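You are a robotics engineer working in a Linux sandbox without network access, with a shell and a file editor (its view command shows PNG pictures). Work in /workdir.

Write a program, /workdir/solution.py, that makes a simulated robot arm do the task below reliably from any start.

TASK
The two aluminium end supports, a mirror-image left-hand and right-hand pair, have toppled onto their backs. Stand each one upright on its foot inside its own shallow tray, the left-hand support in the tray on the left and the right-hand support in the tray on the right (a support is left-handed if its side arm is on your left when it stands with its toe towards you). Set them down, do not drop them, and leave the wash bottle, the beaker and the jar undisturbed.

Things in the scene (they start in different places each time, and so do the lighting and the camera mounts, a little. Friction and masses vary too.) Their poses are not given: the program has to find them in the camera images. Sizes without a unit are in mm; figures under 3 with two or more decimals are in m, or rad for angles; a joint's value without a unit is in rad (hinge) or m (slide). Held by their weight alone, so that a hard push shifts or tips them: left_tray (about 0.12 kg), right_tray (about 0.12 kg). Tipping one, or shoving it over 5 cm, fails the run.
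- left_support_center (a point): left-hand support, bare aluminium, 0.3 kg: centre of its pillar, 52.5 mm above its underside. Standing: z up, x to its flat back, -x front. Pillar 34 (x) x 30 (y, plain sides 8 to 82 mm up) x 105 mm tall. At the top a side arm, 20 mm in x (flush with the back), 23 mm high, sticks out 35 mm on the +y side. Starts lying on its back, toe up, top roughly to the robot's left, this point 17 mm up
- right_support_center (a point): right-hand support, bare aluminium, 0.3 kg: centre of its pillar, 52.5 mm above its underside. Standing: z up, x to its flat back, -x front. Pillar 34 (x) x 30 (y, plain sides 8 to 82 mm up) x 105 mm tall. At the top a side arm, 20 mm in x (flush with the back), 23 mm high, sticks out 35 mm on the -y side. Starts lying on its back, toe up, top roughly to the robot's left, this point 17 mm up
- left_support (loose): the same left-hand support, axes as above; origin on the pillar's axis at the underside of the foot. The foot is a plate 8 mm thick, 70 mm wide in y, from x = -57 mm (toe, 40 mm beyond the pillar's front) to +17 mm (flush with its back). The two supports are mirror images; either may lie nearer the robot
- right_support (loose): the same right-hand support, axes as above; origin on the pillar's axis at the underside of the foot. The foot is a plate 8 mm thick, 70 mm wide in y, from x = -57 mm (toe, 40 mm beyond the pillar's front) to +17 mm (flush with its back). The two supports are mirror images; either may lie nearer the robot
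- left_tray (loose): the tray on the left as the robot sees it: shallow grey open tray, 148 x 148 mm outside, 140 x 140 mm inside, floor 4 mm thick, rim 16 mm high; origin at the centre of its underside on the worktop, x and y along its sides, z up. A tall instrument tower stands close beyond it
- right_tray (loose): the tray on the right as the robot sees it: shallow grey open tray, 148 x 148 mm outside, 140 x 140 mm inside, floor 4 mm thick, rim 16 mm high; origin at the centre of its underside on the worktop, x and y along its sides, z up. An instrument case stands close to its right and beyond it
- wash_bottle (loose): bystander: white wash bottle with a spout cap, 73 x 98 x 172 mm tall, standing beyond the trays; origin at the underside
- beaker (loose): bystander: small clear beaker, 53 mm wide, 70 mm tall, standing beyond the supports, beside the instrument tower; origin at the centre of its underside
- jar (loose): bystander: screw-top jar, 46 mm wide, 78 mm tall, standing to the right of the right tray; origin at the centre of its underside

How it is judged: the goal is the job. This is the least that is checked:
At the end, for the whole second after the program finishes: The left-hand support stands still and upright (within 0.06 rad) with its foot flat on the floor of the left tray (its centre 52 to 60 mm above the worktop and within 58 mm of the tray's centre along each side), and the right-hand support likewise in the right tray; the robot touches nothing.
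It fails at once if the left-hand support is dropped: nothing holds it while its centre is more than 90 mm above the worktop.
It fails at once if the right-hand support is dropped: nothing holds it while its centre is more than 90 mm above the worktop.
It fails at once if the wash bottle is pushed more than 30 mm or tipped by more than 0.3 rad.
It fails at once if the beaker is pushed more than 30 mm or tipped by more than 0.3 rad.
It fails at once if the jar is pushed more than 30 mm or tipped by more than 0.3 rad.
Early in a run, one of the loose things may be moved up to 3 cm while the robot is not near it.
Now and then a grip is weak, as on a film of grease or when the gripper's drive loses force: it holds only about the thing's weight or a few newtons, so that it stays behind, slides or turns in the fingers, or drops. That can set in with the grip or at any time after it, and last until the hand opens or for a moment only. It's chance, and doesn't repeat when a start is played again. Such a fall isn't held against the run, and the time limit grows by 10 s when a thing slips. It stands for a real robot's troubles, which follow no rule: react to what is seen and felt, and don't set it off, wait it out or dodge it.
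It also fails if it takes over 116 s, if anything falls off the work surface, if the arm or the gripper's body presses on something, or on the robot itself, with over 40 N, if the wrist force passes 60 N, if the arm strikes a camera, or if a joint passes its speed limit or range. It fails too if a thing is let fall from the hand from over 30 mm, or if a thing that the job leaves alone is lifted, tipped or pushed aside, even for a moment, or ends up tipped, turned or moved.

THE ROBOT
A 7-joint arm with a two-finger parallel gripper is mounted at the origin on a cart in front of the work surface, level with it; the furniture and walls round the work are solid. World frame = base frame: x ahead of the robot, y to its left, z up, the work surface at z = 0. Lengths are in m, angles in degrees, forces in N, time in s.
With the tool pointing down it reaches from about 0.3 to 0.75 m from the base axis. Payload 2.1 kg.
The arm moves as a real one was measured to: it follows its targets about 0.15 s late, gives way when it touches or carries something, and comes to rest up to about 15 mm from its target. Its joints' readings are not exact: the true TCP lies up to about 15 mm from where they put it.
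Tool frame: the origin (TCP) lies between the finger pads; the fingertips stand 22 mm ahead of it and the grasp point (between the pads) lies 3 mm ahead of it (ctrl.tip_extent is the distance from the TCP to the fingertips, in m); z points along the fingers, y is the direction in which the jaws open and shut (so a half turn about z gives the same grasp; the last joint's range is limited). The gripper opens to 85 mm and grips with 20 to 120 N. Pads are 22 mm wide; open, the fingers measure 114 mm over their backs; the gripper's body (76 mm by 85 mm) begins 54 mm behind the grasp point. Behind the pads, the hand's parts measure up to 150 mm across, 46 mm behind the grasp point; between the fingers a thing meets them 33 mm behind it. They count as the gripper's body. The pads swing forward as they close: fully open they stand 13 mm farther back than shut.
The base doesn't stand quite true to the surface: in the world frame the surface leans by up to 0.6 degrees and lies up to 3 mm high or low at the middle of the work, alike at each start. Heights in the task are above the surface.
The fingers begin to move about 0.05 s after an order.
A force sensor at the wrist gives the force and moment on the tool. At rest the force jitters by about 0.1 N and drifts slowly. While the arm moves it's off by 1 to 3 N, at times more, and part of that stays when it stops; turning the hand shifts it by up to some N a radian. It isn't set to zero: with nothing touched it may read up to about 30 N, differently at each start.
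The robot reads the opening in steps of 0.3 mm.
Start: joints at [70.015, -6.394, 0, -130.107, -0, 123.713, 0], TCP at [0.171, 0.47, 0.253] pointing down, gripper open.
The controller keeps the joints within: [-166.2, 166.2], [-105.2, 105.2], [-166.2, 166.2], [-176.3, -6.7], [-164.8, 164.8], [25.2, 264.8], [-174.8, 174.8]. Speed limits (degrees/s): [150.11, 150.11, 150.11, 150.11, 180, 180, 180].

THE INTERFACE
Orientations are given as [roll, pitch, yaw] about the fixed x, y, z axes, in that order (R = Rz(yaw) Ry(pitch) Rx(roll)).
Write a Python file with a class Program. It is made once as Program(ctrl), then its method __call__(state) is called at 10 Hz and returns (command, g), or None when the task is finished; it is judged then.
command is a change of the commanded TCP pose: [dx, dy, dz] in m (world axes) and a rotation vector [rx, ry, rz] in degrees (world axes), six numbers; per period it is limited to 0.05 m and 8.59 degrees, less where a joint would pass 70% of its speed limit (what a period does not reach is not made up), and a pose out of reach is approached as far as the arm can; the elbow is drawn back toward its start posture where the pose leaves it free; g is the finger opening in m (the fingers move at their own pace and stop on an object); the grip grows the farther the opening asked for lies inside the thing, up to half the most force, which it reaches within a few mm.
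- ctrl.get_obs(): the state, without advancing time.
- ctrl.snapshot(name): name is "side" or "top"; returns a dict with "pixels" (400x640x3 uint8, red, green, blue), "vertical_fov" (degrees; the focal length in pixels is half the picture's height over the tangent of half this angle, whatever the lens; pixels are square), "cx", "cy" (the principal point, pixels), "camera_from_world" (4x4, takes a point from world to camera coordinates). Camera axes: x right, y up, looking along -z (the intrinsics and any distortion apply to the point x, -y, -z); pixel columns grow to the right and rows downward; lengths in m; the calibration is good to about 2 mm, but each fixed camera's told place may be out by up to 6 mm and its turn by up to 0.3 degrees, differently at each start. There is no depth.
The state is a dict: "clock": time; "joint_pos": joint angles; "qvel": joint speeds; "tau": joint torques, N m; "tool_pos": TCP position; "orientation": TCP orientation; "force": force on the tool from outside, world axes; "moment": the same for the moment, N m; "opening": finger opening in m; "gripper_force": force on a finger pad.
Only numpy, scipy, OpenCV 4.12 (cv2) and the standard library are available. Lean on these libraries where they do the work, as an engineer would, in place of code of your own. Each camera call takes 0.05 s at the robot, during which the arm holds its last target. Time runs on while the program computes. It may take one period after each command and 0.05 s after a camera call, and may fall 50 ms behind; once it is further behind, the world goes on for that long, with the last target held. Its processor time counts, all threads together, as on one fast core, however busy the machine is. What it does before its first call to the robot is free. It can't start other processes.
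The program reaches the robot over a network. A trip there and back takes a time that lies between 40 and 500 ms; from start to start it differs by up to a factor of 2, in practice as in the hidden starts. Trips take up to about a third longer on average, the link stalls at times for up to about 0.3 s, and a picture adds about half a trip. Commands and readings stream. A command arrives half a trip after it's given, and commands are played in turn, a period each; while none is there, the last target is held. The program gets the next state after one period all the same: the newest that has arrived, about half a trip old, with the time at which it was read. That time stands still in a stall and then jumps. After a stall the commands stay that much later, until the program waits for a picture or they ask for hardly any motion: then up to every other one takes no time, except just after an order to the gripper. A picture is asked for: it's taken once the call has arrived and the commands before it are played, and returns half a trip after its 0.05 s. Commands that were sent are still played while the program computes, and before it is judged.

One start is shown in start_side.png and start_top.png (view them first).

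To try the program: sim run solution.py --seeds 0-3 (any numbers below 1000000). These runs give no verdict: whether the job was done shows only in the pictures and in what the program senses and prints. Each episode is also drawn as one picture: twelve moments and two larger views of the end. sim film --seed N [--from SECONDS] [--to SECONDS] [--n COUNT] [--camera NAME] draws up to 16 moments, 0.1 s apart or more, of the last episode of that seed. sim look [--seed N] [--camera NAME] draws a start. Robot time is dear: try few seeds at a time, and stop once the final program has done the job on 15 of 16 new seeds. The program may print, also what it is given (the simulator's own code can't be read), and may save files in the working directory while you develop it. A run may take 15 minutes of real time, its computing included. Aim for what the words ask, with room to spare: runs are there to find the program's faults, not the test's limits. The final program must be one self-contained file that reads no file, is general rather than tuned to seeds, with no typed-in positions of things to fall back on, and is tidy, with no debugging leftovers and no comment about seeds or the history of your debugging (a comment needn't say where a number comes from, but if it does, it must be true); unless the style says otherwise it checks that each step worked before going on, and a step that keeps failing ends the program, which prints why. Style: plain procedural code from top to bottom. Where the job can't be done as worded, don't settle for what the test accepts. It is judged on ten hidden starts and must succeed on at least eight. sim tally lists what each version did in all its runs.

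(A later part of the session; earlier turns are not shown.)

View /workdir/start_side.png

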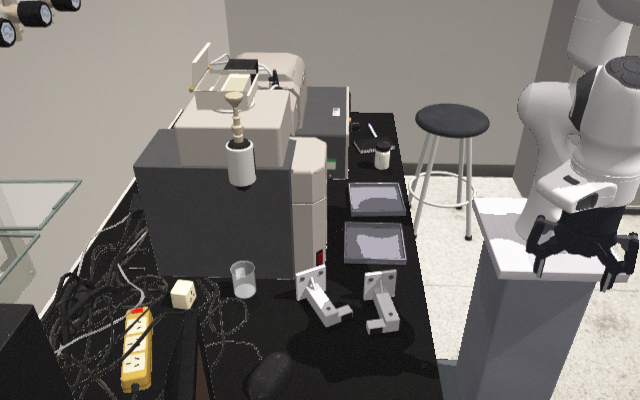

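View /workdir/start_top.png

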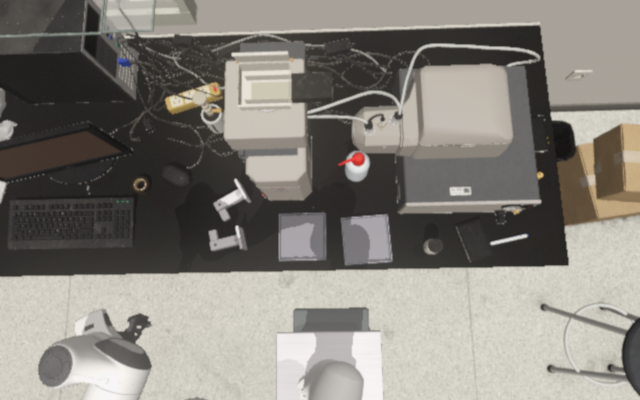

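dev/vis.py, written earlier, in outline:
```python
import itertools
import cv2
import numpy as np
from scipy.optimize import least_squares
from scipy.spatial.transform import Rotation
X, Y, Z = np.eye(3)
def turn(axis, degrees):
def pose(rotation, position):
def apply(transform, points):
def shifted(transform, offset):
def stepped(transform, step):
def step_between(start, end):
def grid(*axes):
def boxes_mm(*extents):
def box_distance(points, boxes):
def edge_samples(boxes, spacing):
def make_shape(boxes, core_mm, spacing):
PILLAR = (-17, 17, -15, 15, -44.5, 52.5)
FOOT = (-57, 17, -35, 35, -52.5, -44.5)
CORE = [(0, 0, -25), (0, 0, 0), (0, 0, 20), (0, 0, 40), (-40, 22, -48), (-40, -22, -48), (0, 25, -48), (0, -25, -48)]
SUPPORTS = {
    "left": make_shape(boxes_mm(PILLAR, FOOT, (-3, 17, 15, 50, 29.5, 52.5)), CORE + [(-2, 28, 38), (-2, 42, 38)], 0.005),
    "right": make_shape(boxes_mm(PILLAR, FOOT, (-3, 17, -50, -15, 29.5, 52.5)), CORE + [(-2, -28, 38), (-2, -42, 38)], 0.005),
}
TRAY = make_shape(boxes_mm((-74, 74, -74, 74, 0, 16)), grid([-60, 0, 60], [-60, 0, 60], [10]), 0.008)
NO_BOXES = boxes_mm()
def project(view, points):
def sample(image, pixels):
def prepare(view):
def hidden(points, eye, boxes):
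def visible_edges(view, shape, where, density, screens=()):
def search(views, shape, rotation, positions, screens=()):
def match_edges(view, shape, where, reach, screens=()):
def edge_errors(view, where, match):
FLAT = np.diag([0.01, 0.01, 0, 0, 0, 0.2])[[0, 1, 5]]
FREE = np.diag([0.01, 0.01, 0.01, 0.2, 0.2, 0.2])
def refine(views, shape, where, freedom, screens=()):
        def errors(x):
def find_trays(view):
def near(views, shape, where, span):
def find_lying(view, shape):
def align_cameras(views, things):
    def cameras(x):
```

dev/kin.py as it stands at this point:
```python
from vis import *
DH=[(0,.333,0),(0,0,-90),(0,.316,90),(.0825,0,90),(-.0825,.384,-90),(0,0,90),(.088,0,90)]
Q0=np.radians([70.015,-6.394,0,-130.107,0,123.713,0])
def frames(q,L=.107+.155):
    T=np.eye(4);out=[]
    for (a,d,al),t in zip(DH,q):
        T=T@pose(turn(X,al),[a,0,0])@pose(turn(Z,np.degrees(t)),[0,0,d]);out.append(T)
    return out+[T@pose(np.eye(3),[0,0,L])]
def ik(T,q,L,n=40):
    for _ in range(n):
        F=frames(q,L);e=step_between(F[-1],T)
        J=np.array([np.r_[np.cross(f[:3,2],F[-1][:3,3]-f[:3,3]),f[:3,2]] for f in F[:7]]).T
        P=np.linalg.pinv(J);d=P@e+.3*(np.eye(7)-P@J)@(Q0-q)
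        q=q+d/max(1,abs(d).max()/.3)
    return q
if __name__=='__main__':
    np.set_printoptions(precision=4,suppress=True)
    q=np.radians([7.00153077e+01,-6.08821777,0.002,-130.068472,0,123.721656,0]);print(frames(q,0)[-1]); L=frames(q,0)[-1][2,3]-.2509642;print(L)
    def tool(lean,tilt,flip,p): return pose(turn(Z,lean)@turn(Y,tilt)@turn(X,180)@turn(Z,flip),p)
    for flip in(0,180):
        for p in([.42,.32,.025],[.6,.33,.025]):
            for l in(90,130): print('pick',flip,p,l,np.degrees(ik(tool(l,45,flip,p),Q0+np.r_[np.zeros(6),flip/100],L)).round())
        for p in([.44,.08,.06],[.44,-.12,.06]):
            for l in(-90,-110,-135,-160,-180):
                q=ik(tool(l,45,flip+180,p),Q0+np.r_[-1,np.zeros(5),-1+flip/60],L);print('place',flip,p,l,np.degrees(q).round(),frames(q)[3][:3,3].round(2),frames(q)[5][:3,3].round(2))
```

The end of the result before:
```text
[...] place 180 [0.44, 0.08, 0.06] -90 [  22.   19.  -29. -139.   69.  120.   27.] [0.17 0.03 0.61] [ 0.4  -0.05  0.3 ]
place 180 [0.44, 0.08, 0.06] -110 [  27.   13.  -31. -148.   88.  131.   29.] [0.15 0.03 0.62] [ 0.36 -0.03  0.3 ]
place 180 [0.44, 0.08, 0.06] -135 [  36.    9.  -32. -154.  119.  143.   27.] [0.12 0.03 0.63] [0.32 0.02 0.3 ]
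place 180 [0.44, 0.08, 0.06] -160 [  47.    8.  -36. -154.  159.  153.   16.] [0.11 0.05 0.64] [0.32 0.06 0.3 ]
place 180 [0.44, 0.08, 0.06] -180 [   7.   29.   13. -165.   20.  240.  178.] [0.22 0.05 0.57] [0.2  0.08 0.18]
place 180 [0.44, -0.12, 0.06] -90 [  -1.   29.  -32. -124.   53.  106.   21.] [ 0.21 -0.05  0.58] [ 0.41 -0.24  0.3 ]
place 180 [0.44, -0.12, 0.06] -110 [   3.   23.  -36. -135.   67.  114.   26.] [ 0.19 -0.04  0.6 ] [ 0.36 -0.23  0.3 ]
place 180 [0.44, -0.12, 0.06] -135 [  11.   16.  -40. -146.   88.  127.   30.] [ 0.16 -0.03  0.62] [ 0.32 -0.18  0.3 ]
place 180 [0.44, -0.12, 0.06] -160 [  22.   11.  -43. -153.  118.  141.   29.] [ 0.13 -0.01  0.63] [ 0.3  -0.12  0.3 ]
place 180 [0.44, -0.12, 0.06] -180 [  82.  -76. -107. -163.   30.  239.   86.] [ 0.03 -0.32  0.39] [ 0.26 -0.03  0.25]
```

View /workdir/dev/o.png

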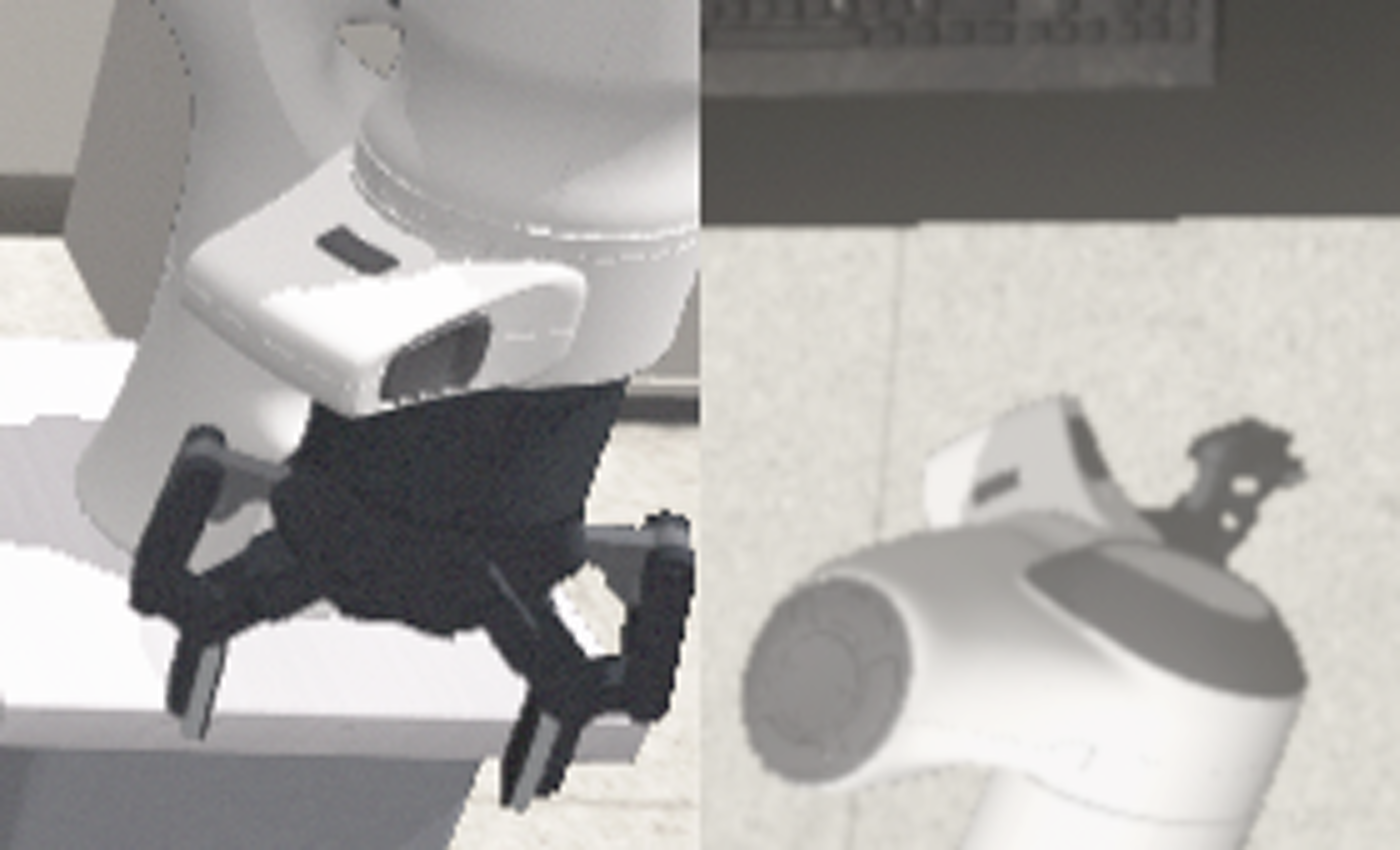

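```bash
cd /workdir; cat dev/vis.py > dev/ex1.py; cat >> dev/ex1.py <<'E'
import pickle
LOG={'t':[],'pics':[]}
def tcp(r): s=r['state']; return pose(Rotation.from_euler('xyz',s['orientation'],degrees=True).as_matrix(),s['tool_pos'])
def tick(r,T=None):
    T=r['target'] if T is None else T
    d=step_between(r['target'],T); r['target']=T
    LOG['t'].append((r['state'],T,r['grip'],r.get('tag')))
    yield np.r_[d[:3],np.degrees(d[3:])],r['grip']
def wait(r,n):
    for _ in range(n): yield from tick(r)
def move(r,T,v=.2,w=45):
    a=r['target'];d=step_between(a,T);n=int(max(4,15*np.linalg.norm(d[:3])/v,15*np.degrees(np.linalg.norm(d[3:]))/w))
    for u in np.arange(1,n+1)/n: yield from tick(r,stepped(a,d*u*u*(3-2*u)))
def look(r):
    raw=[r['ctrl'].snapshot(n) for n in('top','side')];LOG['pics'].append((r.get('tag'),r['state'],raw)); return [prepare(v) for v in raw]
def down(r,dist,th):
    f0=r['state']['force'][2]
    for i in range(int(dist/.0015)):
        if r['state']['force'][2]-f0>th: break
        yield from tick(r,shifted(r['target'],-Z*.0015))
def job(r):
    r['target']=tcp(r);V=look(r)
    th=list(zip([TRAY,TRAY,*SUPPORTS.values()],[w for _,w in find_trays(V[0])+[find_lying(V[0],SUPPORTS[k]) for k in SUPPORTS]]))
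    LOG['cams']=align_cameras(V,th)
    for v,c in zip(V,LOG['cams']): v['camera_from_world']=c
    P=LOG['P']=[near(V,sh,w,.015)[1] for sh,w in th]
    for k,tilt,flip in((0,45,180),(1,35,180)):
        G=pose(turn(Y,90+tilt)@turn(Z,flip+180),[-.008,0,-.002]);T=P[2+k]@G
        r['tag']='above'
        if k==0: yield from move(r,pose(turn(Z,-20)@turn(X,180),[.35,.4,.22]))
        yield from move(r,shifted(T,Z*.12));yield from wait(r,10);look(r)
        r['tag']='pre';yield from move(r,shifted(T,Z*.04));yield from wait(r,10);look(r)
        r['tag']='touch';yield from down(r,.08,6);yield from wait(r,8);look(r)
        r['tag']='back';yield from move(r,shifted(r['target'],Z*(tcp(r)[2,3]+.014-r['target'][2,3])));yield from wait(r,8)
        r['tag']='close';r['grip']=0;yield from wait(r,15)
        r['tag']='lift';yield from move(r,shifted(r['target'],Z*.06));yield from wait(r,10);look(r)
        U=pose(turn(Z,70),[.45,.3,.11 if k==0 else .2])
        r['tag']='turn'
        if k: yield from move(r,pose(T[:3,:3],[.46,.33,.1]))
        yield from move(r,U@G);yield from wait(r,10);look(r)
        U[:2,3]=P[k][:2,3]+.02*U[:2,0]
        r['tag']='carry';yield from move(r,U@G);U[2,3]=.095;yield from move(r,U@G);yield from wait(r,10);look(r)
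        r['tag']='set';yield from down(r,.07,6);yield from wait(r,8);look(r)
        r['tag']='open';r['grip']=.085;yield from wait(r,12)
        r['tag']='away';yield from move(r,shifted(r['target'],-.09*r['target'][:3,2]));yield from move(r,shifted(r['target'],Z*.08));yield from wait(r,6);look(r)
        if k==0: yield from move(r,pose(T[:3,:3],[.43,.33,.2]))
        pickle.dump(LOG,open('ex1.pkl','wb'))
class Program:
    def __init__(s,c): s.r={'ctrl':c,'grip':.085};s.j=job(s.r)
    def __call__(s,st): s.r['state']=st; return next(s.j,None)
E
cd dev; python3 -c "
from vis import *
print((turn(Z,90)@turn(Y,90)@turn(Y,135)@turn(Z,360)).round(2), (turn(Z,90)@turn(Y,45)@turn(X,180)@turn(Z,180)).round(2))"; cd ..; time sim run dev/ex1.py --seeds 0
```

```text
[[ 0.   -1.   -0.  ]
 [-0.71  0.   -0.71]
 [ 0.71  0.   -0.71]] [[-0.   -1.   -0.  ]
 [-0.71  0.   -0.71]
 [ 0.71  0.   -0.71]]
seed 0: ran (75.18 s, 0.37 s of it while the program computed)
  peaks (forces smoothed over 0.04 s; joint_speed as a share of its limit): {'wrist_N': 10.95, 'joint_speed': 0.7}
seed 0 drawn, picture: /workdir/pics/film_13_0.png
1 run

real	1m22.714s
user	0m0.024s
sys	0m0.013s
```

View /workdir/pics/film_13_0.png

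```bash
cd /workdir; mv ex1.pkl dev/; cat > dev/a1.py <<'E'
from vis import *
import pickle
np.set_printoptions(precision=1,suppress=True,linewidth=200)
L=pickle.load(open('dev/ex1.pkl','rb'))
def tcp(s): return pose(Rotation.from_euler('xyz',s['orientation'],degrees=True).as_matrix(),s['tool_pos'])
t=L['t']
for i,(s,T,g,tag) in enumerate(t):
    if i==len(t)-1 or t[i+1][3]!=tag or (tag in('touch','set','close','back','lift','open') and i%2==0) or i%10==0:
        print('%.1f'%s['clock'],tag,s['tool_pos']*1000,step_between(T,tcp(s))*[1e3,1e3,1e3,57,57,57],s['force'],'%.1f %.0f'%(s['opening']*1e3,s['gripper_force']),*((s['joint_pos'].round(),s['moment']*100) if i==len(t)-1 or t[i+1][3]!=tag else ''))
ims=[np.vstack([p[2][0]['pixels'][130:310,130:430],p[2][1]['pixels'][130:400,220:520]])[...,::-1] for p in L['pics'][1:]]
cv2.imwrite('dev/o.png',(255*(np.vstack([np.hstack(ims[i:i+4]) for i in (0,4,8,12)])/255)**.7).astype('u1'))
E
python3 dev/a1.py
```

View /workdir/dev/o.png

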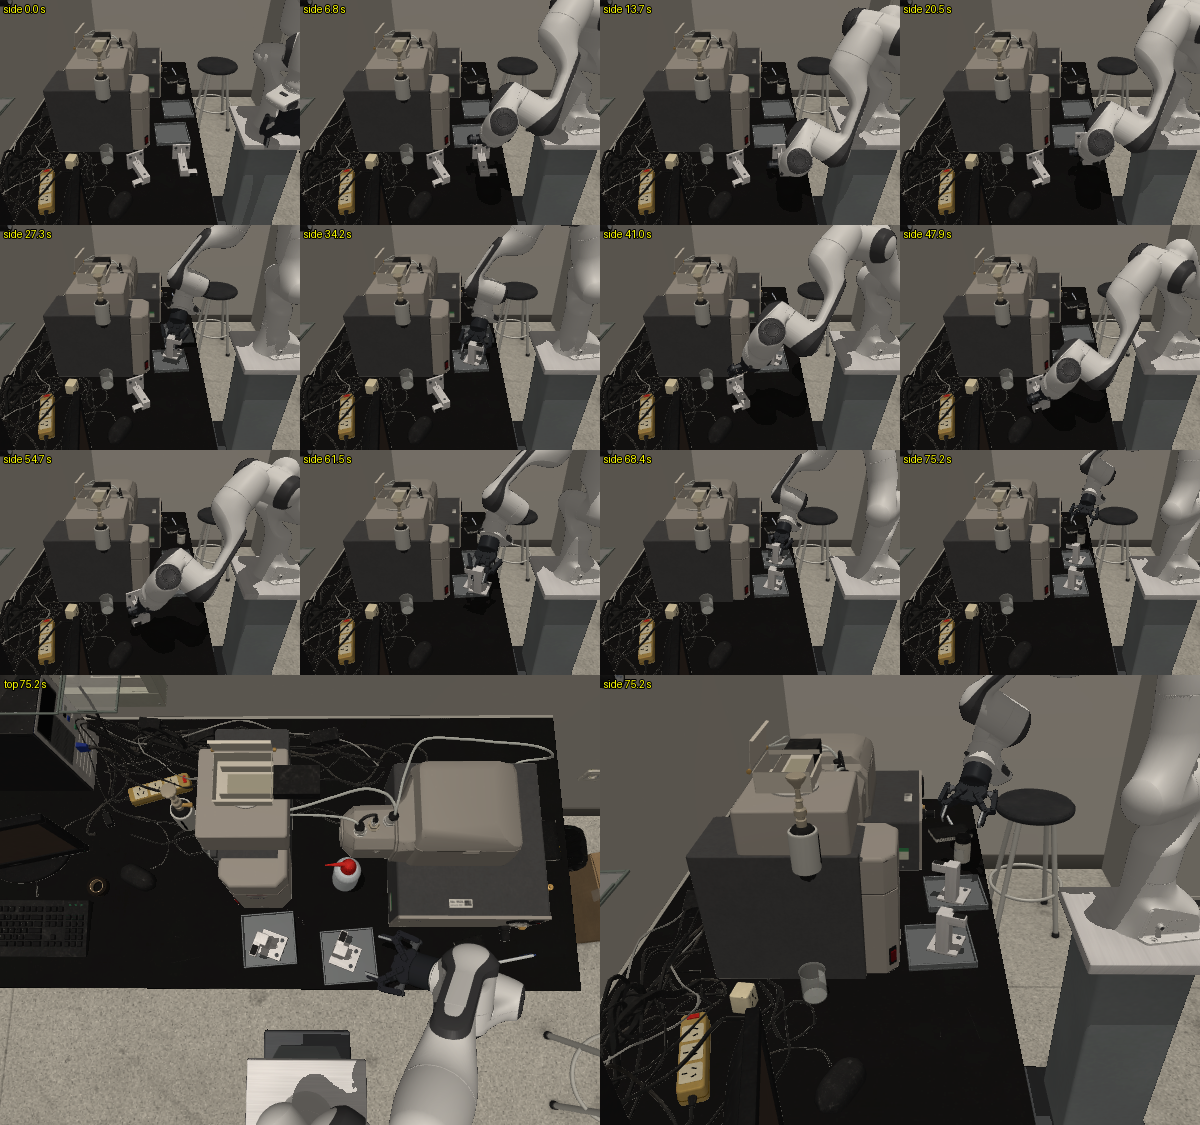

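```text
0.0 above [170.8 469.8 251. ] [-0.6  0.2  0.1 -0.   0.   0.3] [ 2.6  4.8 -8.1] 85.4 0
1.9 above [192.5 460.9 248.5] [-32.9  12.3   7.   -0.2   0.3  18.2] [ 3.4  5.2 -8.2] 85.1 0
2.9 above [270.5 426.  233.5] [-40.8  10.9   6.8  -0.3   0.6  21.6] [ 4.2  3.5 -8.4] 85.1 0
3.9 above [338.5 398.9 221.3] [-11.8  -0.7   1.6  -0.3   0.6   5.9] [ 4.7  2.8 -8.6] 85.1 0
4.9 above [358.  384.1 207.5] [-23.3  22.5  16.4   9.3   7.1  16.3] [ 4.3  2.3 -7.6] 85.1 0
5.9 above [402.5 330.7 163.5] [-20.7  20.7  11.3   9.6   7.2  15.1] [ 3.9  1.5 -5.9] 85.1 0
6.9 above [431.  301.4 140.3] [-0.1  1.  -4.7  1.2  1.   1.4] [ 2.3  1.7 -6.6] 85.1 0
7.4 above [431.3 301.4 141.3] [ 0.2  1.1 -3.7  1.   0.8  1.3] [ 2.5  1.4 -6.9] 85.1 0 [  58.   29.  -11. -103.  -25.   98.  144.] [112.2  -3.7   7.1]
8.6 pre [430.9 300.7 139.5] [-0.2  0.4 74.5  0.8  0.8  1.2] [ 2.5  1.1 -5.7] 85.1 0
9.6 pre [433.1 299.8  63.3] [ 2.  -0.6 -1.7 -1.   0.4  1.1] [ 2.6  1.3 -6.5] 85.1 0 [  58.   38.  -11. -101.  -25.  104.  147.] [115.7  -4.5   7.7]
10.5 touch [433.1 299.6  63.3] [ 2.  -0.8  1.3 -0.9  0.4  1. ] [ 2.6  1.3 -6.4] 85.1 0
10.7 touch [433.  299.6  63.2] [ 1.9 -0.8  4.2 -0.9  0.4  1. ] [ 2.6  1.1 -6.4] 85.1 0
10.9 touch [432.7 299.7  63.1] [ 1.6 -0.7  7.1 -0.9  0.5  0.9] [ 2.4  1.2 -6.5] 85.1 0
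11.1 touch [432.1 299.4  62.2] [ 1.  -0.9  9.2 -0.9  0.5  0.9] [ 2.8  1.3 -6.5] 85.1 0
11.3 touch [431.  298.2  59.2] [-0.1 -2.2  9.2 -1.2  0.8  0.8] [ 2.3  1.3 -6.4] 85.1 0
11.5 touch [430.5 297.8  56.5] [-0.6 -2.6  9.5 -1.3  0.9  0.9] [ 2.9  1.2 -6.8] 85.1 0
11.7 touch [430.3 297.6  53.7] [-0.7 -2.7  9.7 -1.2  0.9  0.9] [ 2.7  1.4 -6.1] 85.1 0
11.9 touch [430.2 297.5  50.5] [-0.9 -2.9  9.5 -1.2  1.   1. ] [ 2.4  1.2 -6.4] 85.1 0
12.1 touch [430.  297.3  47.5] [-1.1 -3.1  9.5 -1.2  1.   1. ] [ 2.7  1.6 -6.7] 85.1 0
12.3 touch [429.8 297.1  44.5] [-1.3 -3.2  9.5 -1.2  1.1  1. ] [ 2.5  1.8 -6.5] 85.1 0
12.5 touch [429.6 297.   41.5] [-1.5 -3.4  9.5 -1.1  1.1  1. ] [ 2.3  1.6 -6.4] 85.1 0
12.7 touch [429.4 296.8  38.6] [-1.7 -3.6  9.6 -1.1  1.1  1. ] [ 2.7  1.5 -6.4] 85.1 0
12.8 touch [429.2 296.6  35.6] [-1.9 -3.8  9.6 -1.1  1.1  1.1] [ 2.5  1.4 -6.4] 85.1 0
13.1 touch [429.  296.4  32.4] [-2.1 -4.   9.4 -1.1  1.1  1.1] [ 2.8  1.3 -6.4] 85.1 0
13.3 touch [428.8 296.3  29.4] [-2.3 -4.1  9.4 -1.   1.1  1.1] [ 2.3  1.4 -6.7] 85.1 0
13.5 touch [428.8 296.3  26.4] [-2.3 -4.1  9.4 -1.   1.1  1.1] [ 2.2  1.6 -6.3] 85.1 0
13.7 touch [428.8 296.3  23.5] [-2.3 -4.1  9.5 -1.   1.1  1.1] [ 2.6  1.1 -6.6] 85.1 0
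13.9 touch [428.7 296.3  20.4] [-2.3 -4.1  9.4 -1.   1.1  1.1] [ 2.3  1.4 -6.2] 85.1 0
14.1 touch [428.8 296.3  17.8] [-2.3 -4.   9.8 -1.   1.1  1. ] [ 1.3  2.7 -1.4] 85.1 3
14.3 touch [428.7 296.5  17.6] [-2.4 -3.9 12.6 -1.1  0.9  0.9] [ 1.5  1.3 -2.3] 85.1 2
14.5 touch [428.7 296.6  17.4] [-2.4 -3.8 13.9 -1.1  0.7  0.8] [1.2 1.3 0.2] 85.1 3
14.7 touch [428.6 296.7  17.1] [-2.5 -3.7 13.6 -1.2  0.6  0.8] [0.5 1.4 2.8] 85.1 5
14.9 touch [428.6 296.8  17. ] [-2.5 -3.6 13.5 -1.3  0.4  0.7] [0.3 1.4 3.8] 85.1 5
15.1 touch [428.6 296.8  17. ] [-2.5 -3.6 13.5 -1.3  0.4  0.7] [0.3 1.7 3.8] 85.1 5
15.2 touch [428.6 296.8  17. ] [-2.5 -3.6 13.5 -1.3  0.4  0.7] [0.2 1.6 3.8] 85.1 5 [  59.   43.  -12. -101.  -24.  107.  148.] [-65.9 -12.2 -32.9]
15.3 back [428.6 296.7  17. ] [-2.5 -3.6  9.2 -1.3  0.4  0.7] [0.3 1.5 3.9] 85.1 5
16.1 back [428.6 296.7  16.9] [-2.5 -3.6 -9.7 -1.3  0.3  0.7] [0.3 1.6 3.6] 85.1 5
16.3 back [428.7 296.8  17.1] [ -2.4  -3.5 -13.9  -1.3   0.3   0.7] [-0.9  0.6  1. ] 85.1 4
16.5 back [431.5 298.5  19.4] [  0.4  -1.9 -11.5  -1.   -0.    0.5] [ 2.4  1.7 -6.8] 85.1 0
16.7 back [435.3 302.1  26.8] [ 4.2  1.7 -4.1 -0.3 -0.6  0.4] [ 2.7  1.9 -6.1] 85.1 0
16.9 back [435.3 302.4  27.4] [ 4.3  2.1 -3.6 -0.3 -0.6  0.5] [ 2.7  1.  -7. ] 85.1 0
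17.0 back [435.3 302.4  27.4] [ 4.3  2.1 -3.6 -0.3 -0.6  0.5] [ 2.6  1.1 -6.6] 85.1 0 [  59.   42.  -13. -100.  -24.  107.  148.] [114.   -3.3   6.2]
17.1 close [435.3 302.4  27.4] [ 4.3  2.1 -3.6 -0.3 -0.6  0.5] [ 2.6  1.2 -6.5] 85.1 0
17.3 close [435.3 302.4  27.4] [ 4.3  2.1 -3.6 -0.3 -0.6  0.5] [ 2.7  1.1 -6.8] 85.1 0
17.5 close [435.3 302.4  27.4] [ 4.3  2.1 -3.6 -0.3 -0.6  0.5] [ 2.5  1.1 -6.9] 72.9 0
17.7 close [435.3 302.4  27.4] [ 4.3  2.1 -3.6 -0.3 -0.6  0.5] [ 2.3  1.3 -7. ] 44.7 0
17.9 close [435.3 302.4  27.7] [ 4.3  2.  -3.3 -0.3 -0.6  0.4] [ 2.5  1.5 -6.9] 29.2 63
18.1 close [435.3 302.4  27.7] [ 4.3  2.  -3.3 -0.3 -0.6  0.4] [ 2.6  1.4 -6.9] 29.2 63
18.3 close [435.3 302.4  27.7] [ 4.3  2.  -3.3 -0.3 -0.6  0.4] [ 2.6  1.2 -7. ] 29.2 63
18.5 close [435.3 302.4  27.7] [ 4.3  2.  -3.3 -0.3 -0.6  0.4] [ 2.5  1.3 -6.8] 29.2 63 [  59.   42.  -13. -100.  -24.  107.  148.] [118.6   3.    7.5]
18.7 lift [435.3 302.4  27.7] [  4.3   2.  -33.3  -0.3  -0.6   0.4] [ 2.5  1.4 -6.9] 29.2 63
18.9 lift [435.3 302.4  27.7] [  4.3   2.  -63.3  -0.3  -0.6   0.4] [ 2.5  1.3 -7. ] 29.2 63
19.1 lift [435.9 303.3  29.7] [  4.8   2.9 -61.2  -0.1  -0.7   0.4] [  1.8   1.1 -11.8] 29.2 63
19.3 lift [438.8 306.9  67.8] [  7.7   6.5 -23.2   0.1  -1.1  -0. ] [  2.1   0.6 -10.7] 29.2 63
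19.5 lift [437.5 307.7  90.3] [ 6.4  7.3 -0.6  0.7 -1.1 -0.2] [ 2.7  1.2 -8.2] 29.2 63
19.7 lift [432.8 301.8  85.6] [ 1.8  1.4 -5.4 -0.  -0.5 -0.3] [  2.    1.  -10.4] 29.2 63
19.9 lift [432.6 301.7  85.4] [ 1.5  1.3 -5.6 -0.1 -0.5 -0.2] [  2.5   1.3 -10. ] 29.2 63 [  60.   36.  -13. -102.  -24.  103.  147.] [182.7  -2.9   4.8]
21.6 turn [439.3 301.2  87.3] [  4.1   2.8  -8.1 -17.8   2.1   3.3] [  2.5   1.6 -10.5] 29.2 63
22.6 turn [443.5 293.5  89.6] [  0.5  -1.  -14.  -22.4   4.3   3.9] [  1.3   0.3 -11.4] 29.2 62
23.6 turn [441.2 284.6  91.9] [ -6.1  -7.9 -16.1  -9.1   2.2   1. ] [  2.2   1.4 -13. ] 29.2 63
24.6 turn [445.2 287.3  96. ] [ -2.   -5.1 -12.   -2.9   1.4  -0.1] [  2.    1.4 -12.7] 29.2 63 [  19.   11.   10. -141.  100.  155.   45.] [-150.1   49.8    1. ]
26.4 carry [462.7 213.7  93.2] [ -1.9  80.2 -14.8  -3.1   1.   -1.6] [  2.2   0.7 -13.1] 29.2 63
27.4 carry [469.4 104.2  96. ] [ 2.1 -4.5  3.  -2.3  1.2 -1. ] [  2.1   1.5 -12.7] 29.2 63
28.1 carry [462.  104.9  84.7] [-5.3 -3.8 -8.3 -2.5  1.7  0.1] [  2.    1.7 -12.9] 29.2 63 [   5.    9.   -4. -146.   80.  140.   40.] [-152.2   50.1    0.5]
28.2 set [462.  105.1  84.8] [-5.3 -3.7 -6.7 -2.5  1.7  0.1] [  1.8   1.5 -12.9] 29.2 63
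29.3 set [462.1 105.4  85. ] [-5.3 -3.3 -3.5 -2.3  1.6  0.1] [  2.    1.5 -12.8] 29.2 63
29.5 set [462.1 105.5  85. ] [-5.3 -3.2 -0.5 -2.3  1.6  0.1] [  2.1   1.6 -12.7] 29.2 63
29.7 set [461.7 105.6  83.9] [-5.7 -3.1  1.4 -2.2  1.6  0.2] [  1.9   1.5 -13. ] 29.2 63
29.9 set [460.3 105.7  80.7] [-7.  -3.   1.2 -2.1  1.6  0.3] [  2.    1.6 -12.9] 29.2 63
30.1 set [459.7 105.9  78.1] [-7.7 -2.8  1.6 -2.1  1.7  0.3] [  2.    1.3 -12.7] 29.2 63
30.1 set [459.7 106.   77.1] [-7.7 -2.7  3.6 -2.   1.7  0.3] [  1.7   1.4 -12.4] 29.2 63
30.5 set [459.7 106.2  72.9] [-7.6 -2.5  2.4 -1.9  1.7  0.4] [  1.8   1.5 -13.1] 29.2 63
30.7 set [460.  106.4  72. ] [-7.3 -2.3  4.5 -1.8  1.6  0.4] [  1.9   1.4 -12.4] 29.2 63
30.9 set [459.5 106.6  69.2] [-7.9 -2.1  4.7 -1.7  1.7  0.4] [  1.7   1.4 -12.5] 29.2 63
31.1 set [459.5 106.8  66.3] [-7.9 -2.   4.8 -1.6  1.7  0.4] [ 0.6  0.5 -9.5] 29.2 63
31.3 set [460.8 107.1  66. ] [-6.6 -1.7  7.5 -1.5  1.4  0.4] [ 1.3  1.5 -9.2] 29.2 63
31.5 set [461.3 107.3  65.7] [-6.  -1.5  8.7 -1.4  1.1  0.4] [ 0.5  1.1 -6.4] 29.2 63
31.7 set [462.  107.5  65.4] [-5.3 -1.2  8.4 -1.3  0.9  0.4] [ 0.2  1.  -4.1] 29.2 63
31.9 set [462.7 107.7  65.2] [-4.6 -1.   8.2 -1.2  0.6  0.3] [-0.3  0.8 -1.7] 29.2 64
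32.1 set [463.2 107.9  65.1] [-4.1 -0.9  8.1 -1.1  0.5  0.3] [-0.2  0.8 -1.6] 29.2 64
32.2 set [463.3 107.9  65.1] [-4.1 -0.9  8.1 -1.1  0.5  0.3] [-0.3  0.7 -1.4] 29.2 64 [  -2.   13.    2. -145.   85.  140.   34.] [19.7  0.6 31.3]
32.3 open [463.3 107.9  65.1] [-4.  -0.9  8.1 -1.   0.5  0.3] [-0.3  0.6 -1.7] 29.2 64
33.3 open [463.4 107.9  65. ] [-3.9 -0.9  8.  -0.9  0.5  0.3] [-0.2  0.4 -1.9] 29.2 64
33.5 open [460.9 108.5  59.8] [-6.4 -0.3  2.8 -0.9  1.1  0.3] [ 1.7  1.9 -9.4] 52.5 0
33.7 open [461.6 108.7  56.5] [-5.7 -0.  -0.5 -0.8  1.3  0.4] [ 2.2  1.5 -9.4] 80.7 0
33.9 open [462.4 108.7  56.9] [-4.9 -0.  -0.1 -0.8  1.3  0.3] [ 1.9  1.5 -9.4] 85.1 0
34.1 open [462.4 108.9  57. ] [-4.9  0.1  0.  -0.7  1.3  0.3] [ 1.9  1.6 -9.4] 85.1 0
34.2 open [462.5 108.9  57.1] [-4.9  0.2  0.1 -0.7  1.3  0.3] [ 1.8  1.5 -9.2] 85.1 0 [  -3.   14.    4. -144.   85.  140.   34.] [-99.7  32.   -0.4]
35.1 away [463.6  51.7  98.7] [ 18.    2.8 -73.8  -2.   -0.9  -0.1] [  2.4   0.  -10. ] 85.1 0
36.7 away [448.8  46.3 198.5] [ 3.4 -6.2 -2.2 -0.4 -1.  -0.4] [ 2.1  1.6 -9.4] 85.1 0
37.7 away [444.5 100.8 199.2] [  4.4 -47.1  -1.2  17.8  -1.5  -2. ] [ 2.8  0.9 -8.5] 85.1 0
38.7 away [427.5 231.3 202.2] [ -5.3 -49.4   2.   18.7  -3.2  -1.9] [ 2.6  1.7 -7.8] 85.1 0
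39.5 away [425.8 315.7 195.9] [ -4.2 -14.3  -4.1   7.2  -0.    0.3] [ 2.4  1.6 -7.2] 85.1 0 [  26.   23.   25. -103.  -34.   92.  150.] [102.   -5.2   6.4]
39.7 above [426.1 326.1 194.6] [-15.8  -5.   -1.3   2.8   0.2  -1.2] [ 3.3  1.2 -7. ] 85.1 0
40.7 above [535.3 333.4 161.7] [-55.7 -10.1  16.7  -3.5  -1.2  -9.7] [ 3.3  0.4 -6.5] 85.1 0
41.7 above [588.4 339.7 146.1] [-2.6 -3.8  1.1 -1.3 -0.7 -0.7] [ 3.   1.5 -7.1] 85.1 0 [ 41.  38.  -0. -87. -38. 110. 122.] [88.5 30.7  6.4]
43.4 pre [587.8 338.2  57.4] [-3.3 -5.4 -7.6 -1.8  0.8  1. ] [ 3.3  1.9 -8.7] 85.1 0
43.9 pre [591.1 342.2  64.6] [ 0.1 -1.4 -0.4 -1.3 -0.1  0.3] [ 3.4  1.3 -6.9] 85.1 0 [ 47.  46.  -8. -86. -34. 118. 122.] [87.3 29.5  7. ]
43.9 touch [591.1 342.2  64.6] [ 0.1 -1.4  1.1 -1.3 -0.1  0.3] [ 3.4  1.3 -6.9] 85.1 0
44.9 touch [590.7 342.1  66.4] [-0.3 -1.5  5.9 -1.4 -0.3 -0.3] [ 3.1  1.6 -7. ] 85.1 0
45.1 touch [590.5 341.9  65.9] [-0.5 -1.7  8.4 -1.4 -0.3 -0.3] [ 3.   1.1 -6.6] 85.1 0
45.3 touch [590.  341.6  62.8] [-1.  -1.9  8.3 -1.4 -0.2 -0.4] [ 3.2  1.5 -6.8] 85.1 0
45.4 touch [589.8 341.5  59.6] [-1.2 -2.1  8.1 -1.4 -0.3 -0.4] [ 3.1  1.3 -7.1] 85.1 0
45.7 touch [589.7 341.4  56.5] [-1.3 -2.1  8.  -1.4 -0.3 -0.5] [ 3.1  1.6 -6.8] 85.1 0
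45.9 touch [589.5 341.4  53.6] [-1.5 -2.2  8.1 -1.4 -0.3 -0.5] [ 3.5  1.4 -6.7] 85.1 0
46.0 touch [589.4 341.2  50.6] [-1.6 -2.3  8.1 -1.4 -0.3 -0.5] [ 3.3  1.1 -7. ] 85.1 0
46.2 touch [589.2 341.1  47.6] [-1.8 -2.5  8.1 -1.4 -0.3 -0.5] [ 3.3  1.5 -6.8] 85.1 0
46.5 touch [589.  341.   44.6] [-2.  -2.6  8.1 -1.3 -0.2 -0.5] [ 3.3  1.9 -7.2] 85.1 0
46.7 touch [588.8 340.9  41.4] [-2.2 -2.7  7.9 -1.3 -0.2 -0.5] [ 3.2  1.8 -6.5] 85.1 0
46.9 touch [588.5 340.7  38.4] [-2.5 -2.9  7.9 -1.3 -0.2 -0.4] [ 3.6  1.8 -6.8] 85.1 0
47.0 touch [588.3 340.6  35.5] [-2.7 -3.   8.  -1.3 -0.2 -0.4] [ 3.1  1.4 -6.8] 85.1 0
47.2 touch [588.1 340.4  32.6] [-2.9 -3.2  8.1 -1.3 -0.1 -0.4] [ 3.3  1.6 -7.1] 85.1 0
47.5 touch [587.8 340.2  29.5] [-3.2 -3.4  8.  -1.3 -0.1 -0.4] [ 3.1  1.6 -6.6] 85.1 0
47.6 touch [587.5 340.   26.6] [-3.5 -3.6  8.1 -1.3 -0.1 -0.3] [ 3.   1.3 -6.8] 85.1 0
47.9 touch [587.2 339.8  23.6] [-3.8 -3.8  8.1 -1.3 -0.  -0.3] [ 3.6  1.5 -6.7] 85.1 0
48.0 touch [586.9 339.6  20.6] [-4.1 -4.   8.1 -1.2  0.  -0.2] [ 3.6  1.7 -6.8] 85.1 0
48.3 touch [586.7 339.4  17.6] [-4.3 -4.1  8.1 -1.2  0.1 -0.2] [ 3.2  1.3 -6.7] 85.1 0
48.5 touch [586.8 339.5  17. ] [-4.3 -4.1 10.5 -1.3  0.  -0.2] [ 2.   1.2 -3.6] 85.1 2
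48.7 touch [586.7 339.5  16.8] [-4.3 -4.1 13.3 -1.4 -0.1 -0.2] [ 1.3  1.  -1.1] 85.1 3
48.9 touch [586.7 339.5  16.7] [-4.3 -4.1 13.2 -1.5 -0.1 -0.1] [0.5 1.  1.3] 85.1 4
49.0 touch [586.7 339.5  16.5] [-4.3 -4.  13.  -1.6 -0.2 -0.1] [-0.2  0.9  3.7] 85.1 5
49.2 touch [586.7 339.6  16.6] [-4.3 -4.  13.1 -1.6 -0.2 -0.1] [-0.4  1.   3.7] 85.1 5
49.5 touch [586.7 339.6  16.6] [-4.3 -4.  13.1 -1.6 -0.2 -0.1] [-0.3  1.1  3.7] 85.1 5 [ 52.  51. -15. -86. -28. 123. 122.] [-40.4   2.2 -38.6]
50.3 back [586.7 339.6  16.5] [-4.3 -4.  -0.5 -1.7 -0.3 -0.2] [-0.1  1.   3.4] 85.1 5
50.5 back [586.7 339.7  16.6] [ -4.3  -3.9 -14.   -1.7  -0.3  -0.2] [-0.5  0.9  2.7] 85.1 5
50.7 back [587.1 340.   17.2] [ -3.9  -3.6 -13.3  -1.5  -0.3  -0.4] [ 2.5  1.3 -6.4] 85.1 0
50.9 back [593.  342.9  24.8] [ 1.9 -0.7 -5.7 -1.1 -0.9 -0.3] [ 2.7  1.5 -6.5] 85.1 0
51.1 back [593.9 344.2  28.2] [ 2.8  0.6 -2.4 -0.8 -1.  -0.2] [ 2.9  1.2 -7.5] 85.1 0
51.3 back [593.8 344.3  28.1] [ 2.8  0.7 -2.4 -0.8 -1.  -0.2] [ 3.1  1.3 -7. ] 85.1 0 [ 52.  51. -16. -85. -28. 123. 122.] [86.1 33.6  6.1]
51.5 close [593.7 344.3  28.1] [ 2.7  0.7 -2.4 -0.8 -1.  -0.2] [ 3.3  1.6 -6.9] 85.1 0
51.7 close [593.7 344.3  28.1] [ 2.7  0.8 -2.5 -0.8 -1.  -0.2] [ 3.3  1.5 -6.9] 85.1 0
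51.9 close [593.7 344.4  28.1] [ 2.6  0.8 -2.5 -0.8 -1.  -0.2] [ 3.1  1.5 -7.1] 59.7 0
52.1 close [593.6 344.4  28. ] [ 2.6  0.8 -2.5 -0.8 -1.  -0.2] [ 5.7  2.4 -6. ] 30.5 4
52.3 close [593.5 344.7  28.3] [ 2.5  1.1 -2.3 -0.7 -1.  -0.3] [ 3.1  1.1 -7.6] 29.2 62
52.5 close [593.5 344.7  28.3] [ 2.5  1.1 -2.3 -0.7 -1.  -0.3] [ 3.1  1.3 -7.8] 29.2 62
52.7 close [593.5 344.7  28.3] [ 2.5  1.1 -2.3 -0.7 -1.  -0.3] [ 3.1  1.2 -7.7] 29.2 62
52.8 close [593.5 344.7  28.3] [ 2.5  1.1 -2.3 -0.7 -1.  -0.3] [ 3.1  1.3 -7.8] 29.2 62 [ 52.  51. -16. -85. -28. 123. 121.] [84.3 33.2  3.7]
52.9 lift [593.5 344.7  28.3] [  2.5   1.1 -11.7  -0.7  -1.   -0.3] [ 3.1  1.2 -7.7] 29.2 62
53.1 lift [593.5 344.7  28.3] [  2.5   1.1 -52.9  -0.7  -1.   -0.3] [ 3.   1.3 -7.6] 29.2 62
53.3 lift [593.6 344.7  28.3] [  2.6   1.1 -62.2  -0.7  -1.   -0.3] [ 3.   1.4 -8.7] 29.2 62
53.5 lift [597.8 347.8  41.8] [  6.7   4.2 -48.8  -0.3  -1.4   0.2] [  1.9   0.9 -13. ] 29.2 62
53.7 lift [601.7 351.   84.4] [10.7  7.4 -6.2  0.1 -1.7  0.2] [ 4.   2.8 -7.7] 29.2 62
53.9 lift [596.4 347.6  88. ] [ 5.4  4.  -2.6 -0.1 -1.1  0.1] [  3.    1.6 -10.6] 29.2 62
54.1 lift [593.5 344.8  84.3] [ 2.5  1.2 -6.3 -0.5 -0.7  0. ] [ 3.5  1.6 -9.9] 29.2 62
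54.2 lift [593.5 344.8  84.3] [ 2.5  1.2 -6.3 -0.5 -0.7  0. ] [ 3.4  1.6 -9.8] 29.2 62 [ 53.  45. -16. -87. -27. 119. 119.] [135.   56.1   8.7]
55.4 turn [592.6 345.5  84. ] [ 77.9   9.9 -12.1  -0.5  -0.7   0.1] [ 4.2  1.4 -9.6] 29.2 62
56.4 turn [459.1 331.   95.1] [  0.2   4.2 -13.4  -9.2   0.7   3.1] [  3.1   1.2 -10.5] 29.2 62
57.4 turn [463.7 316.6 120. ] [  9.7   4.5 -26.7 -21.3  -1.    7. ] [  3.4   1.2 -11.1] 29.2 62
58.4 turn [453.  300.3 159. ] [  4.3   3.4 -27.7 -16.8   0.3   6.5] [  2.5   1.3 -12.2] 29.2 62
59.4 turn [449.3 290.  181.7] [  2.   -2.5 -16.3  -4.4   1.3   0.1] [  1.9   1.4 -13.3] 29.2 62
60.1 turn [449.9 289.7 183.9] [  2.7  -2.8 -14.1  -3.4   1.4  -0.3] [  2.1   1.7 -13.3] 29.2 62 [  32.   -2.   -6. -145.   98.  147.   49.] [-179.6   64.9   -0.4]
61.1 carry [449.9 289.8 184. ] [  3.1   9.  -14.   -3.4   1.4  -0.3] [  2.    1.5 -13.3] 29.2 62
62.1 carry [451.9 203.8 183.4] [ 11.6  76.9 -14.6  -3.    1.3  -1.6] [  1.3   1.9 -12.9] 29.2 62
63.1 carry [435.   10.3 192.2] [ 2.3 66.3 -5.8 -2.3  0.7 -1.9] [  1.5   2.6 -12.4] 29.2 62
64.1 carry [ 430.8 -101.9  190.5] [-0.1 -2.6 56.2 -2.   0.8 -1.6] [  2.    1.9 -12.9] 29.2 62
65.1 carry [426.8 -99.1  85.2] [-4.1  0.2 -7.8 -0.6  1.6  0.7] [  2.    1.8 -13.3] 29.2 62
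65.4 carry [428.3 -98.8  85.3] [-2.6  0.5 -7.7 -0.3  1.3  0.4] [  1.9   2.1 -13.3] 29.2 62 [ -25.   18.  -11. -136.   61.  113.   27.] [-189.8   67.4    1.4]
65.5 set [428.9 -98.7  85.3] [-2.   0.6 -6.2 -0.2  1.2  0.3] [  2.1   1.9 -13. ] 29.2 62
66.5 set [430.8 -98.9  85.8] [-0.1  0.4 -2.7  0.   0.8 -0. ] [  2.1   1.7 -13.1] 29.2 62
66.7 set [431.2 -98.9  85.6] [ 0.3  0.4  0.1 -0.   0.8 -0.1] [  2.3   1.5 -13. ] 29.2 62
66.9 set [431.8 -99.3  85.1] [ 0.9  0.   2.6 -0.2  0.7 -0.1] [  2.1   1.9 -13.1] 29.2 62
67.1 set [431.6 -99.5  84.1] [ 0.7 -0.2  4.6 -0.3  0.6 -0.2] [  2.2   1.8 -13.2] 29.2 62
67.3 set [431.2 -99.2  81.2] [ 0.3  0.1  4.7 -0.3  0.8 -0.3] [  2.    1.7 -12.7] 29.2 62
67.5 set [430.7 -98.9  77.9] [-0.2  0.4  4.4 -0.2  1.  -0.4] [  1.8   2.1 -13.1] 29.2 62
67.7 set [430.3 -98.7  75.1] [-0.6  0.6  4.6 -0.2  1.  -0.5] [  2.    1.6 -13.2] 29.2 62
67.9 set [429.9 -98.6  72.2] [-1.   0.7  4.7 -0.3  1.  -0.5] [  2.1   1.9 -13. ] 29.2 62
68.1 set [429.5 -98.3  69.4] [-1.4  0.9  4.9 -0.3  1.1 -0.5] [  1.7   1.8 -13.2] 29.2 62
68.3 set [429.1 -98.1  66.5] [-1.8  1.1  5.  -0.3  1.1 -0.5] [  1.8   1.5 -13. ] 29.2 62
68.5 set [429.1 -98.   66. ] [-1.8  1.3  7.5 -0.2  0.9 -0.6] [ 1.6  1.5 -9.3] 29.2 62
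68.7 set [429.2 -98.1  65.9] [-1.7  1.2  8.9 -0.   0.9 -0.6] [ 1.1  1.2 -7. ] 29.2 62
68.9 set [429.2 -98.1  65.9] [-1.7  1.2  8.9  0.1  0.8 -0.7] [ 0.4  1.2 -4.3] 29.2 62
69.1 set [429.2 -98.2  65.9] [-1.6  1.1  8.9  0.2  0.7 -0.8] [ 0.4  1.1 -3.3] 29.2 62
69.3 set [429.2 -98.2  65.9] [-1.7  1.1  8.9  0.3  0.6 -0.7] [ 0.2  1.1 -3.2] 29.2 62
69.4 set [429.2 -98.2  66. ] [-1.7  1.1  9.   0.3  0.6 -0.7] [ 0.1  1.1 -3.1] 29.2 62 [ -42.   21.    6. -137.   60.  118.   27.] [-44.3  63.1  23.1]
69.5 open [429.2 -98.2  66. ] [-1.7  1.1  9.   0.3  0.6 -0.7] [ 0.3  1.1 -3.1] 29.2 62
70.3 open [429.2 -98.2  66. ] [-1.7  1.1  9.   0.3  0.5 -0.6] [ 0.2  1.  -2.9] 29.2 62
70.5 open [428.7 -97.1  61.1] [-2.2  2.2  4.1  0.   0.8 -0.5] [ 2.3  2.1 -9.6] 53.6 0
70.7 open [429.  -96.5  58.9] [-1.9  2.8  1.9  0.1  0.8 -0.5] [ 1.8  2.  -9.7] 81.7 0
70.9 open [429.5 -97.3  59.6] [-1.4  2.   2.6  0.1  0.7 -0.6] [ 2.   1.6 -9.8] 85.1 0
71.1 open [429.7 -97.3  59.8] [-1.2  2.   2.8  0.1  0.6 -0.5] [ 1.7  1.8 -9.8] 85.1 0
71.2 open [429.8 -97.3  59.9] [-1.1  2.   2.9  0.1  0.6 -0.5] [ 2.   1.9 -9.8] 85.1 0 [ -44.   22.    9. -136.   60.  119.   26.] [-117.7   43.1   -1. ]
71.5 away [429.9 -97.4  60. ] [ 11.6  36.5 -22.9   0.1   0.5  -0.5] [ 1.9  1.8 -9.5] 85.1 0
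72.5 away [ 411.4 -171.5  130.9] [  5.7  -3.  -57.7  -0.8  -1.3  -0. ] [  2.3   2.7 -10.5] 85.1 0
73.0 away [ 410.7 -171.   187.6] [ 5.  -2.5 -1.1 -1.7 -1.   0.1] [  2.4   1.5 -10.1] 85.1 0 [ -53.    7.    7. -133.   48.  104.   36.] [-117.    45.2    2. ]
```

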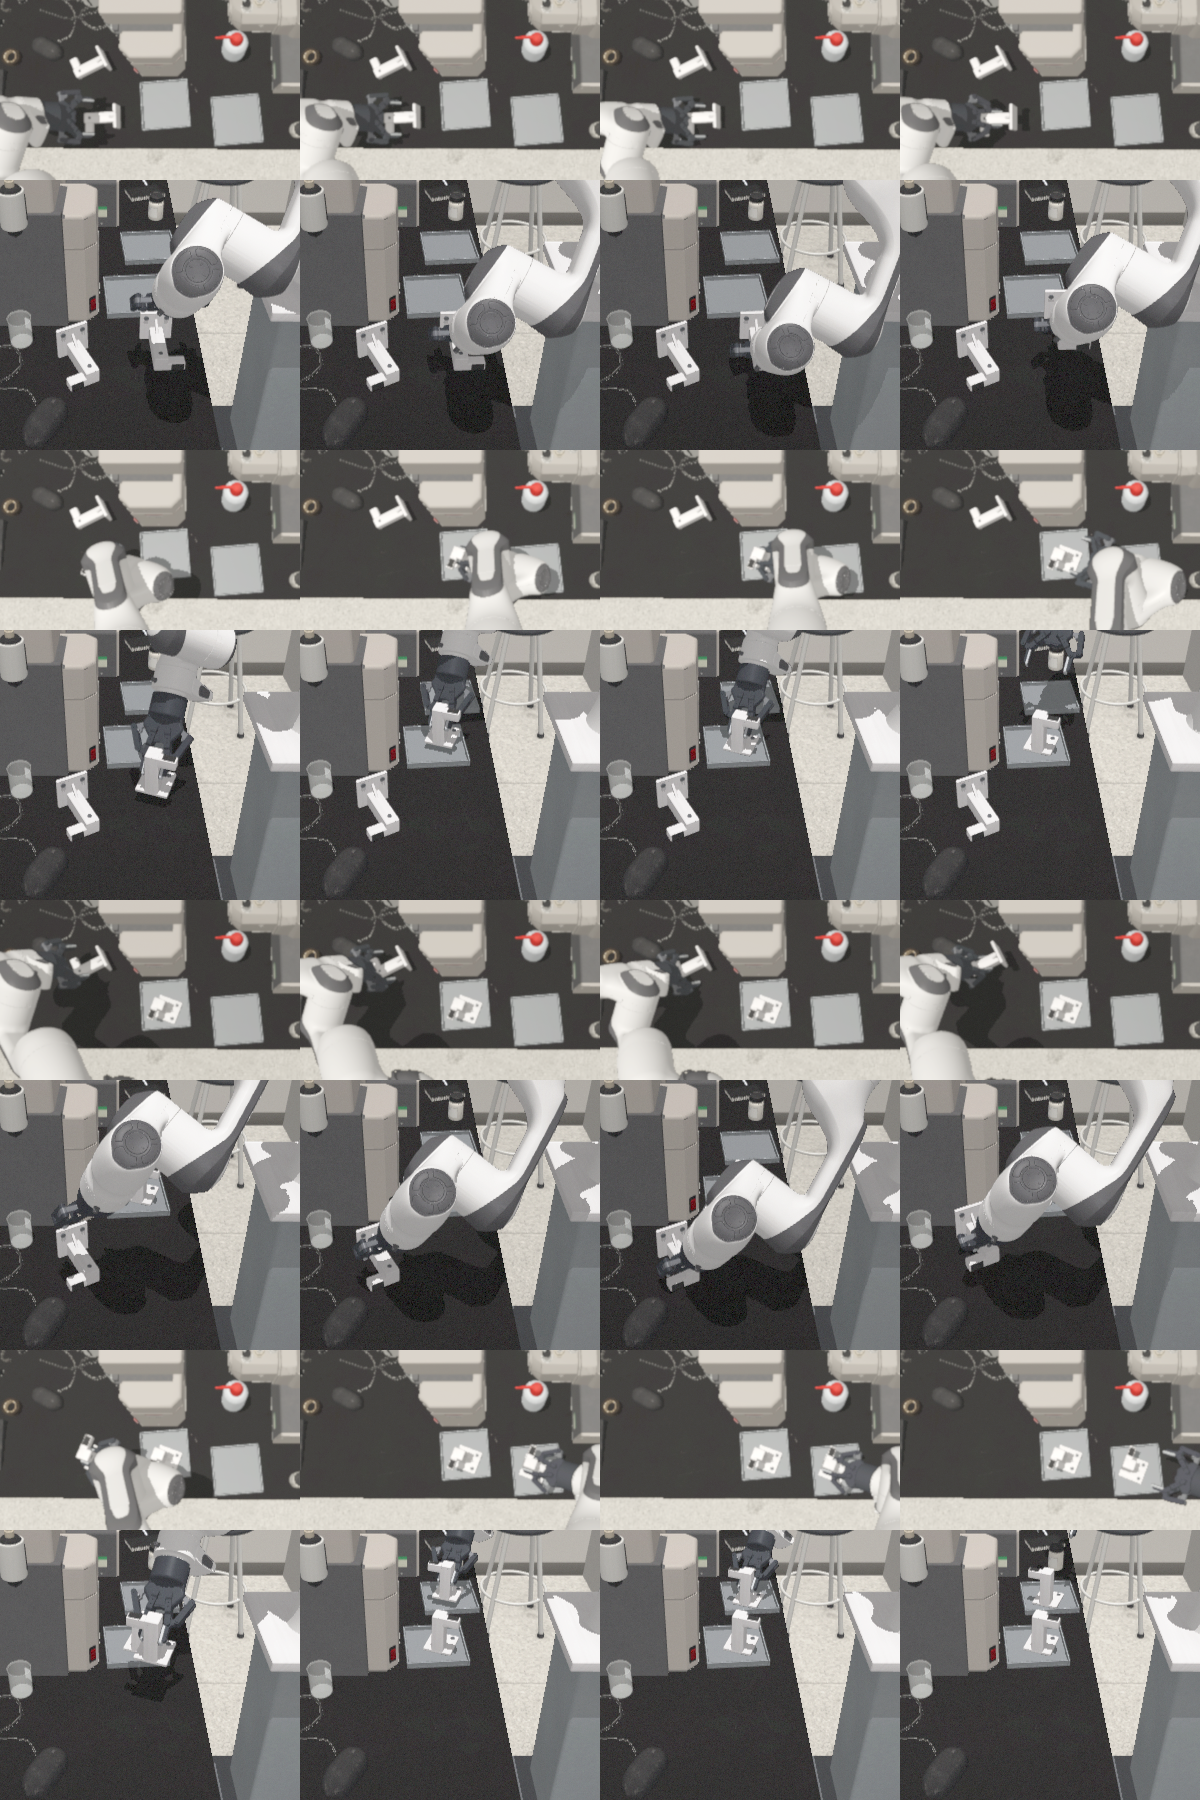

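```bash
cd /workdir/dev; cat > a2.py <<'E'
from kin import *
import pickle
np.set_printoptions(precision=3,suppress=True,linewidth=200)
t=pickle.load(open('ex1.pkl','rb'))['t']
A=[];b=[]
for (s,*_),(s2,*_) in zip(t[::5],t[5::5]):
    q=np.radians(s['joint_pos']+s2['joint_pos'])/2;F=frames(q,.2584)
    J=np.array([np.r_[np.cross(f[:3,2],F[-1][:3,3]-f[:3,3]),f[:3,2]] for f in F[:7]]).T
    n=np.linalg.svd(J)[2][-1]
    A.append(n*(Q0-q));b.append(n@np.radians(s2['joint_pos']-s['joint_pos'])/5)
A=np.array(A);b=np.array(b);w=np.linalg.lstsq(A,b)[0];print(w,b.std(),(A@w-b).std())
E
python3 a2.py
```

```text
[-0.001  0.07   0.057 -0.019  0.052  0.052  0.004] 0.008885644224361142 0.0027286083766084176
```

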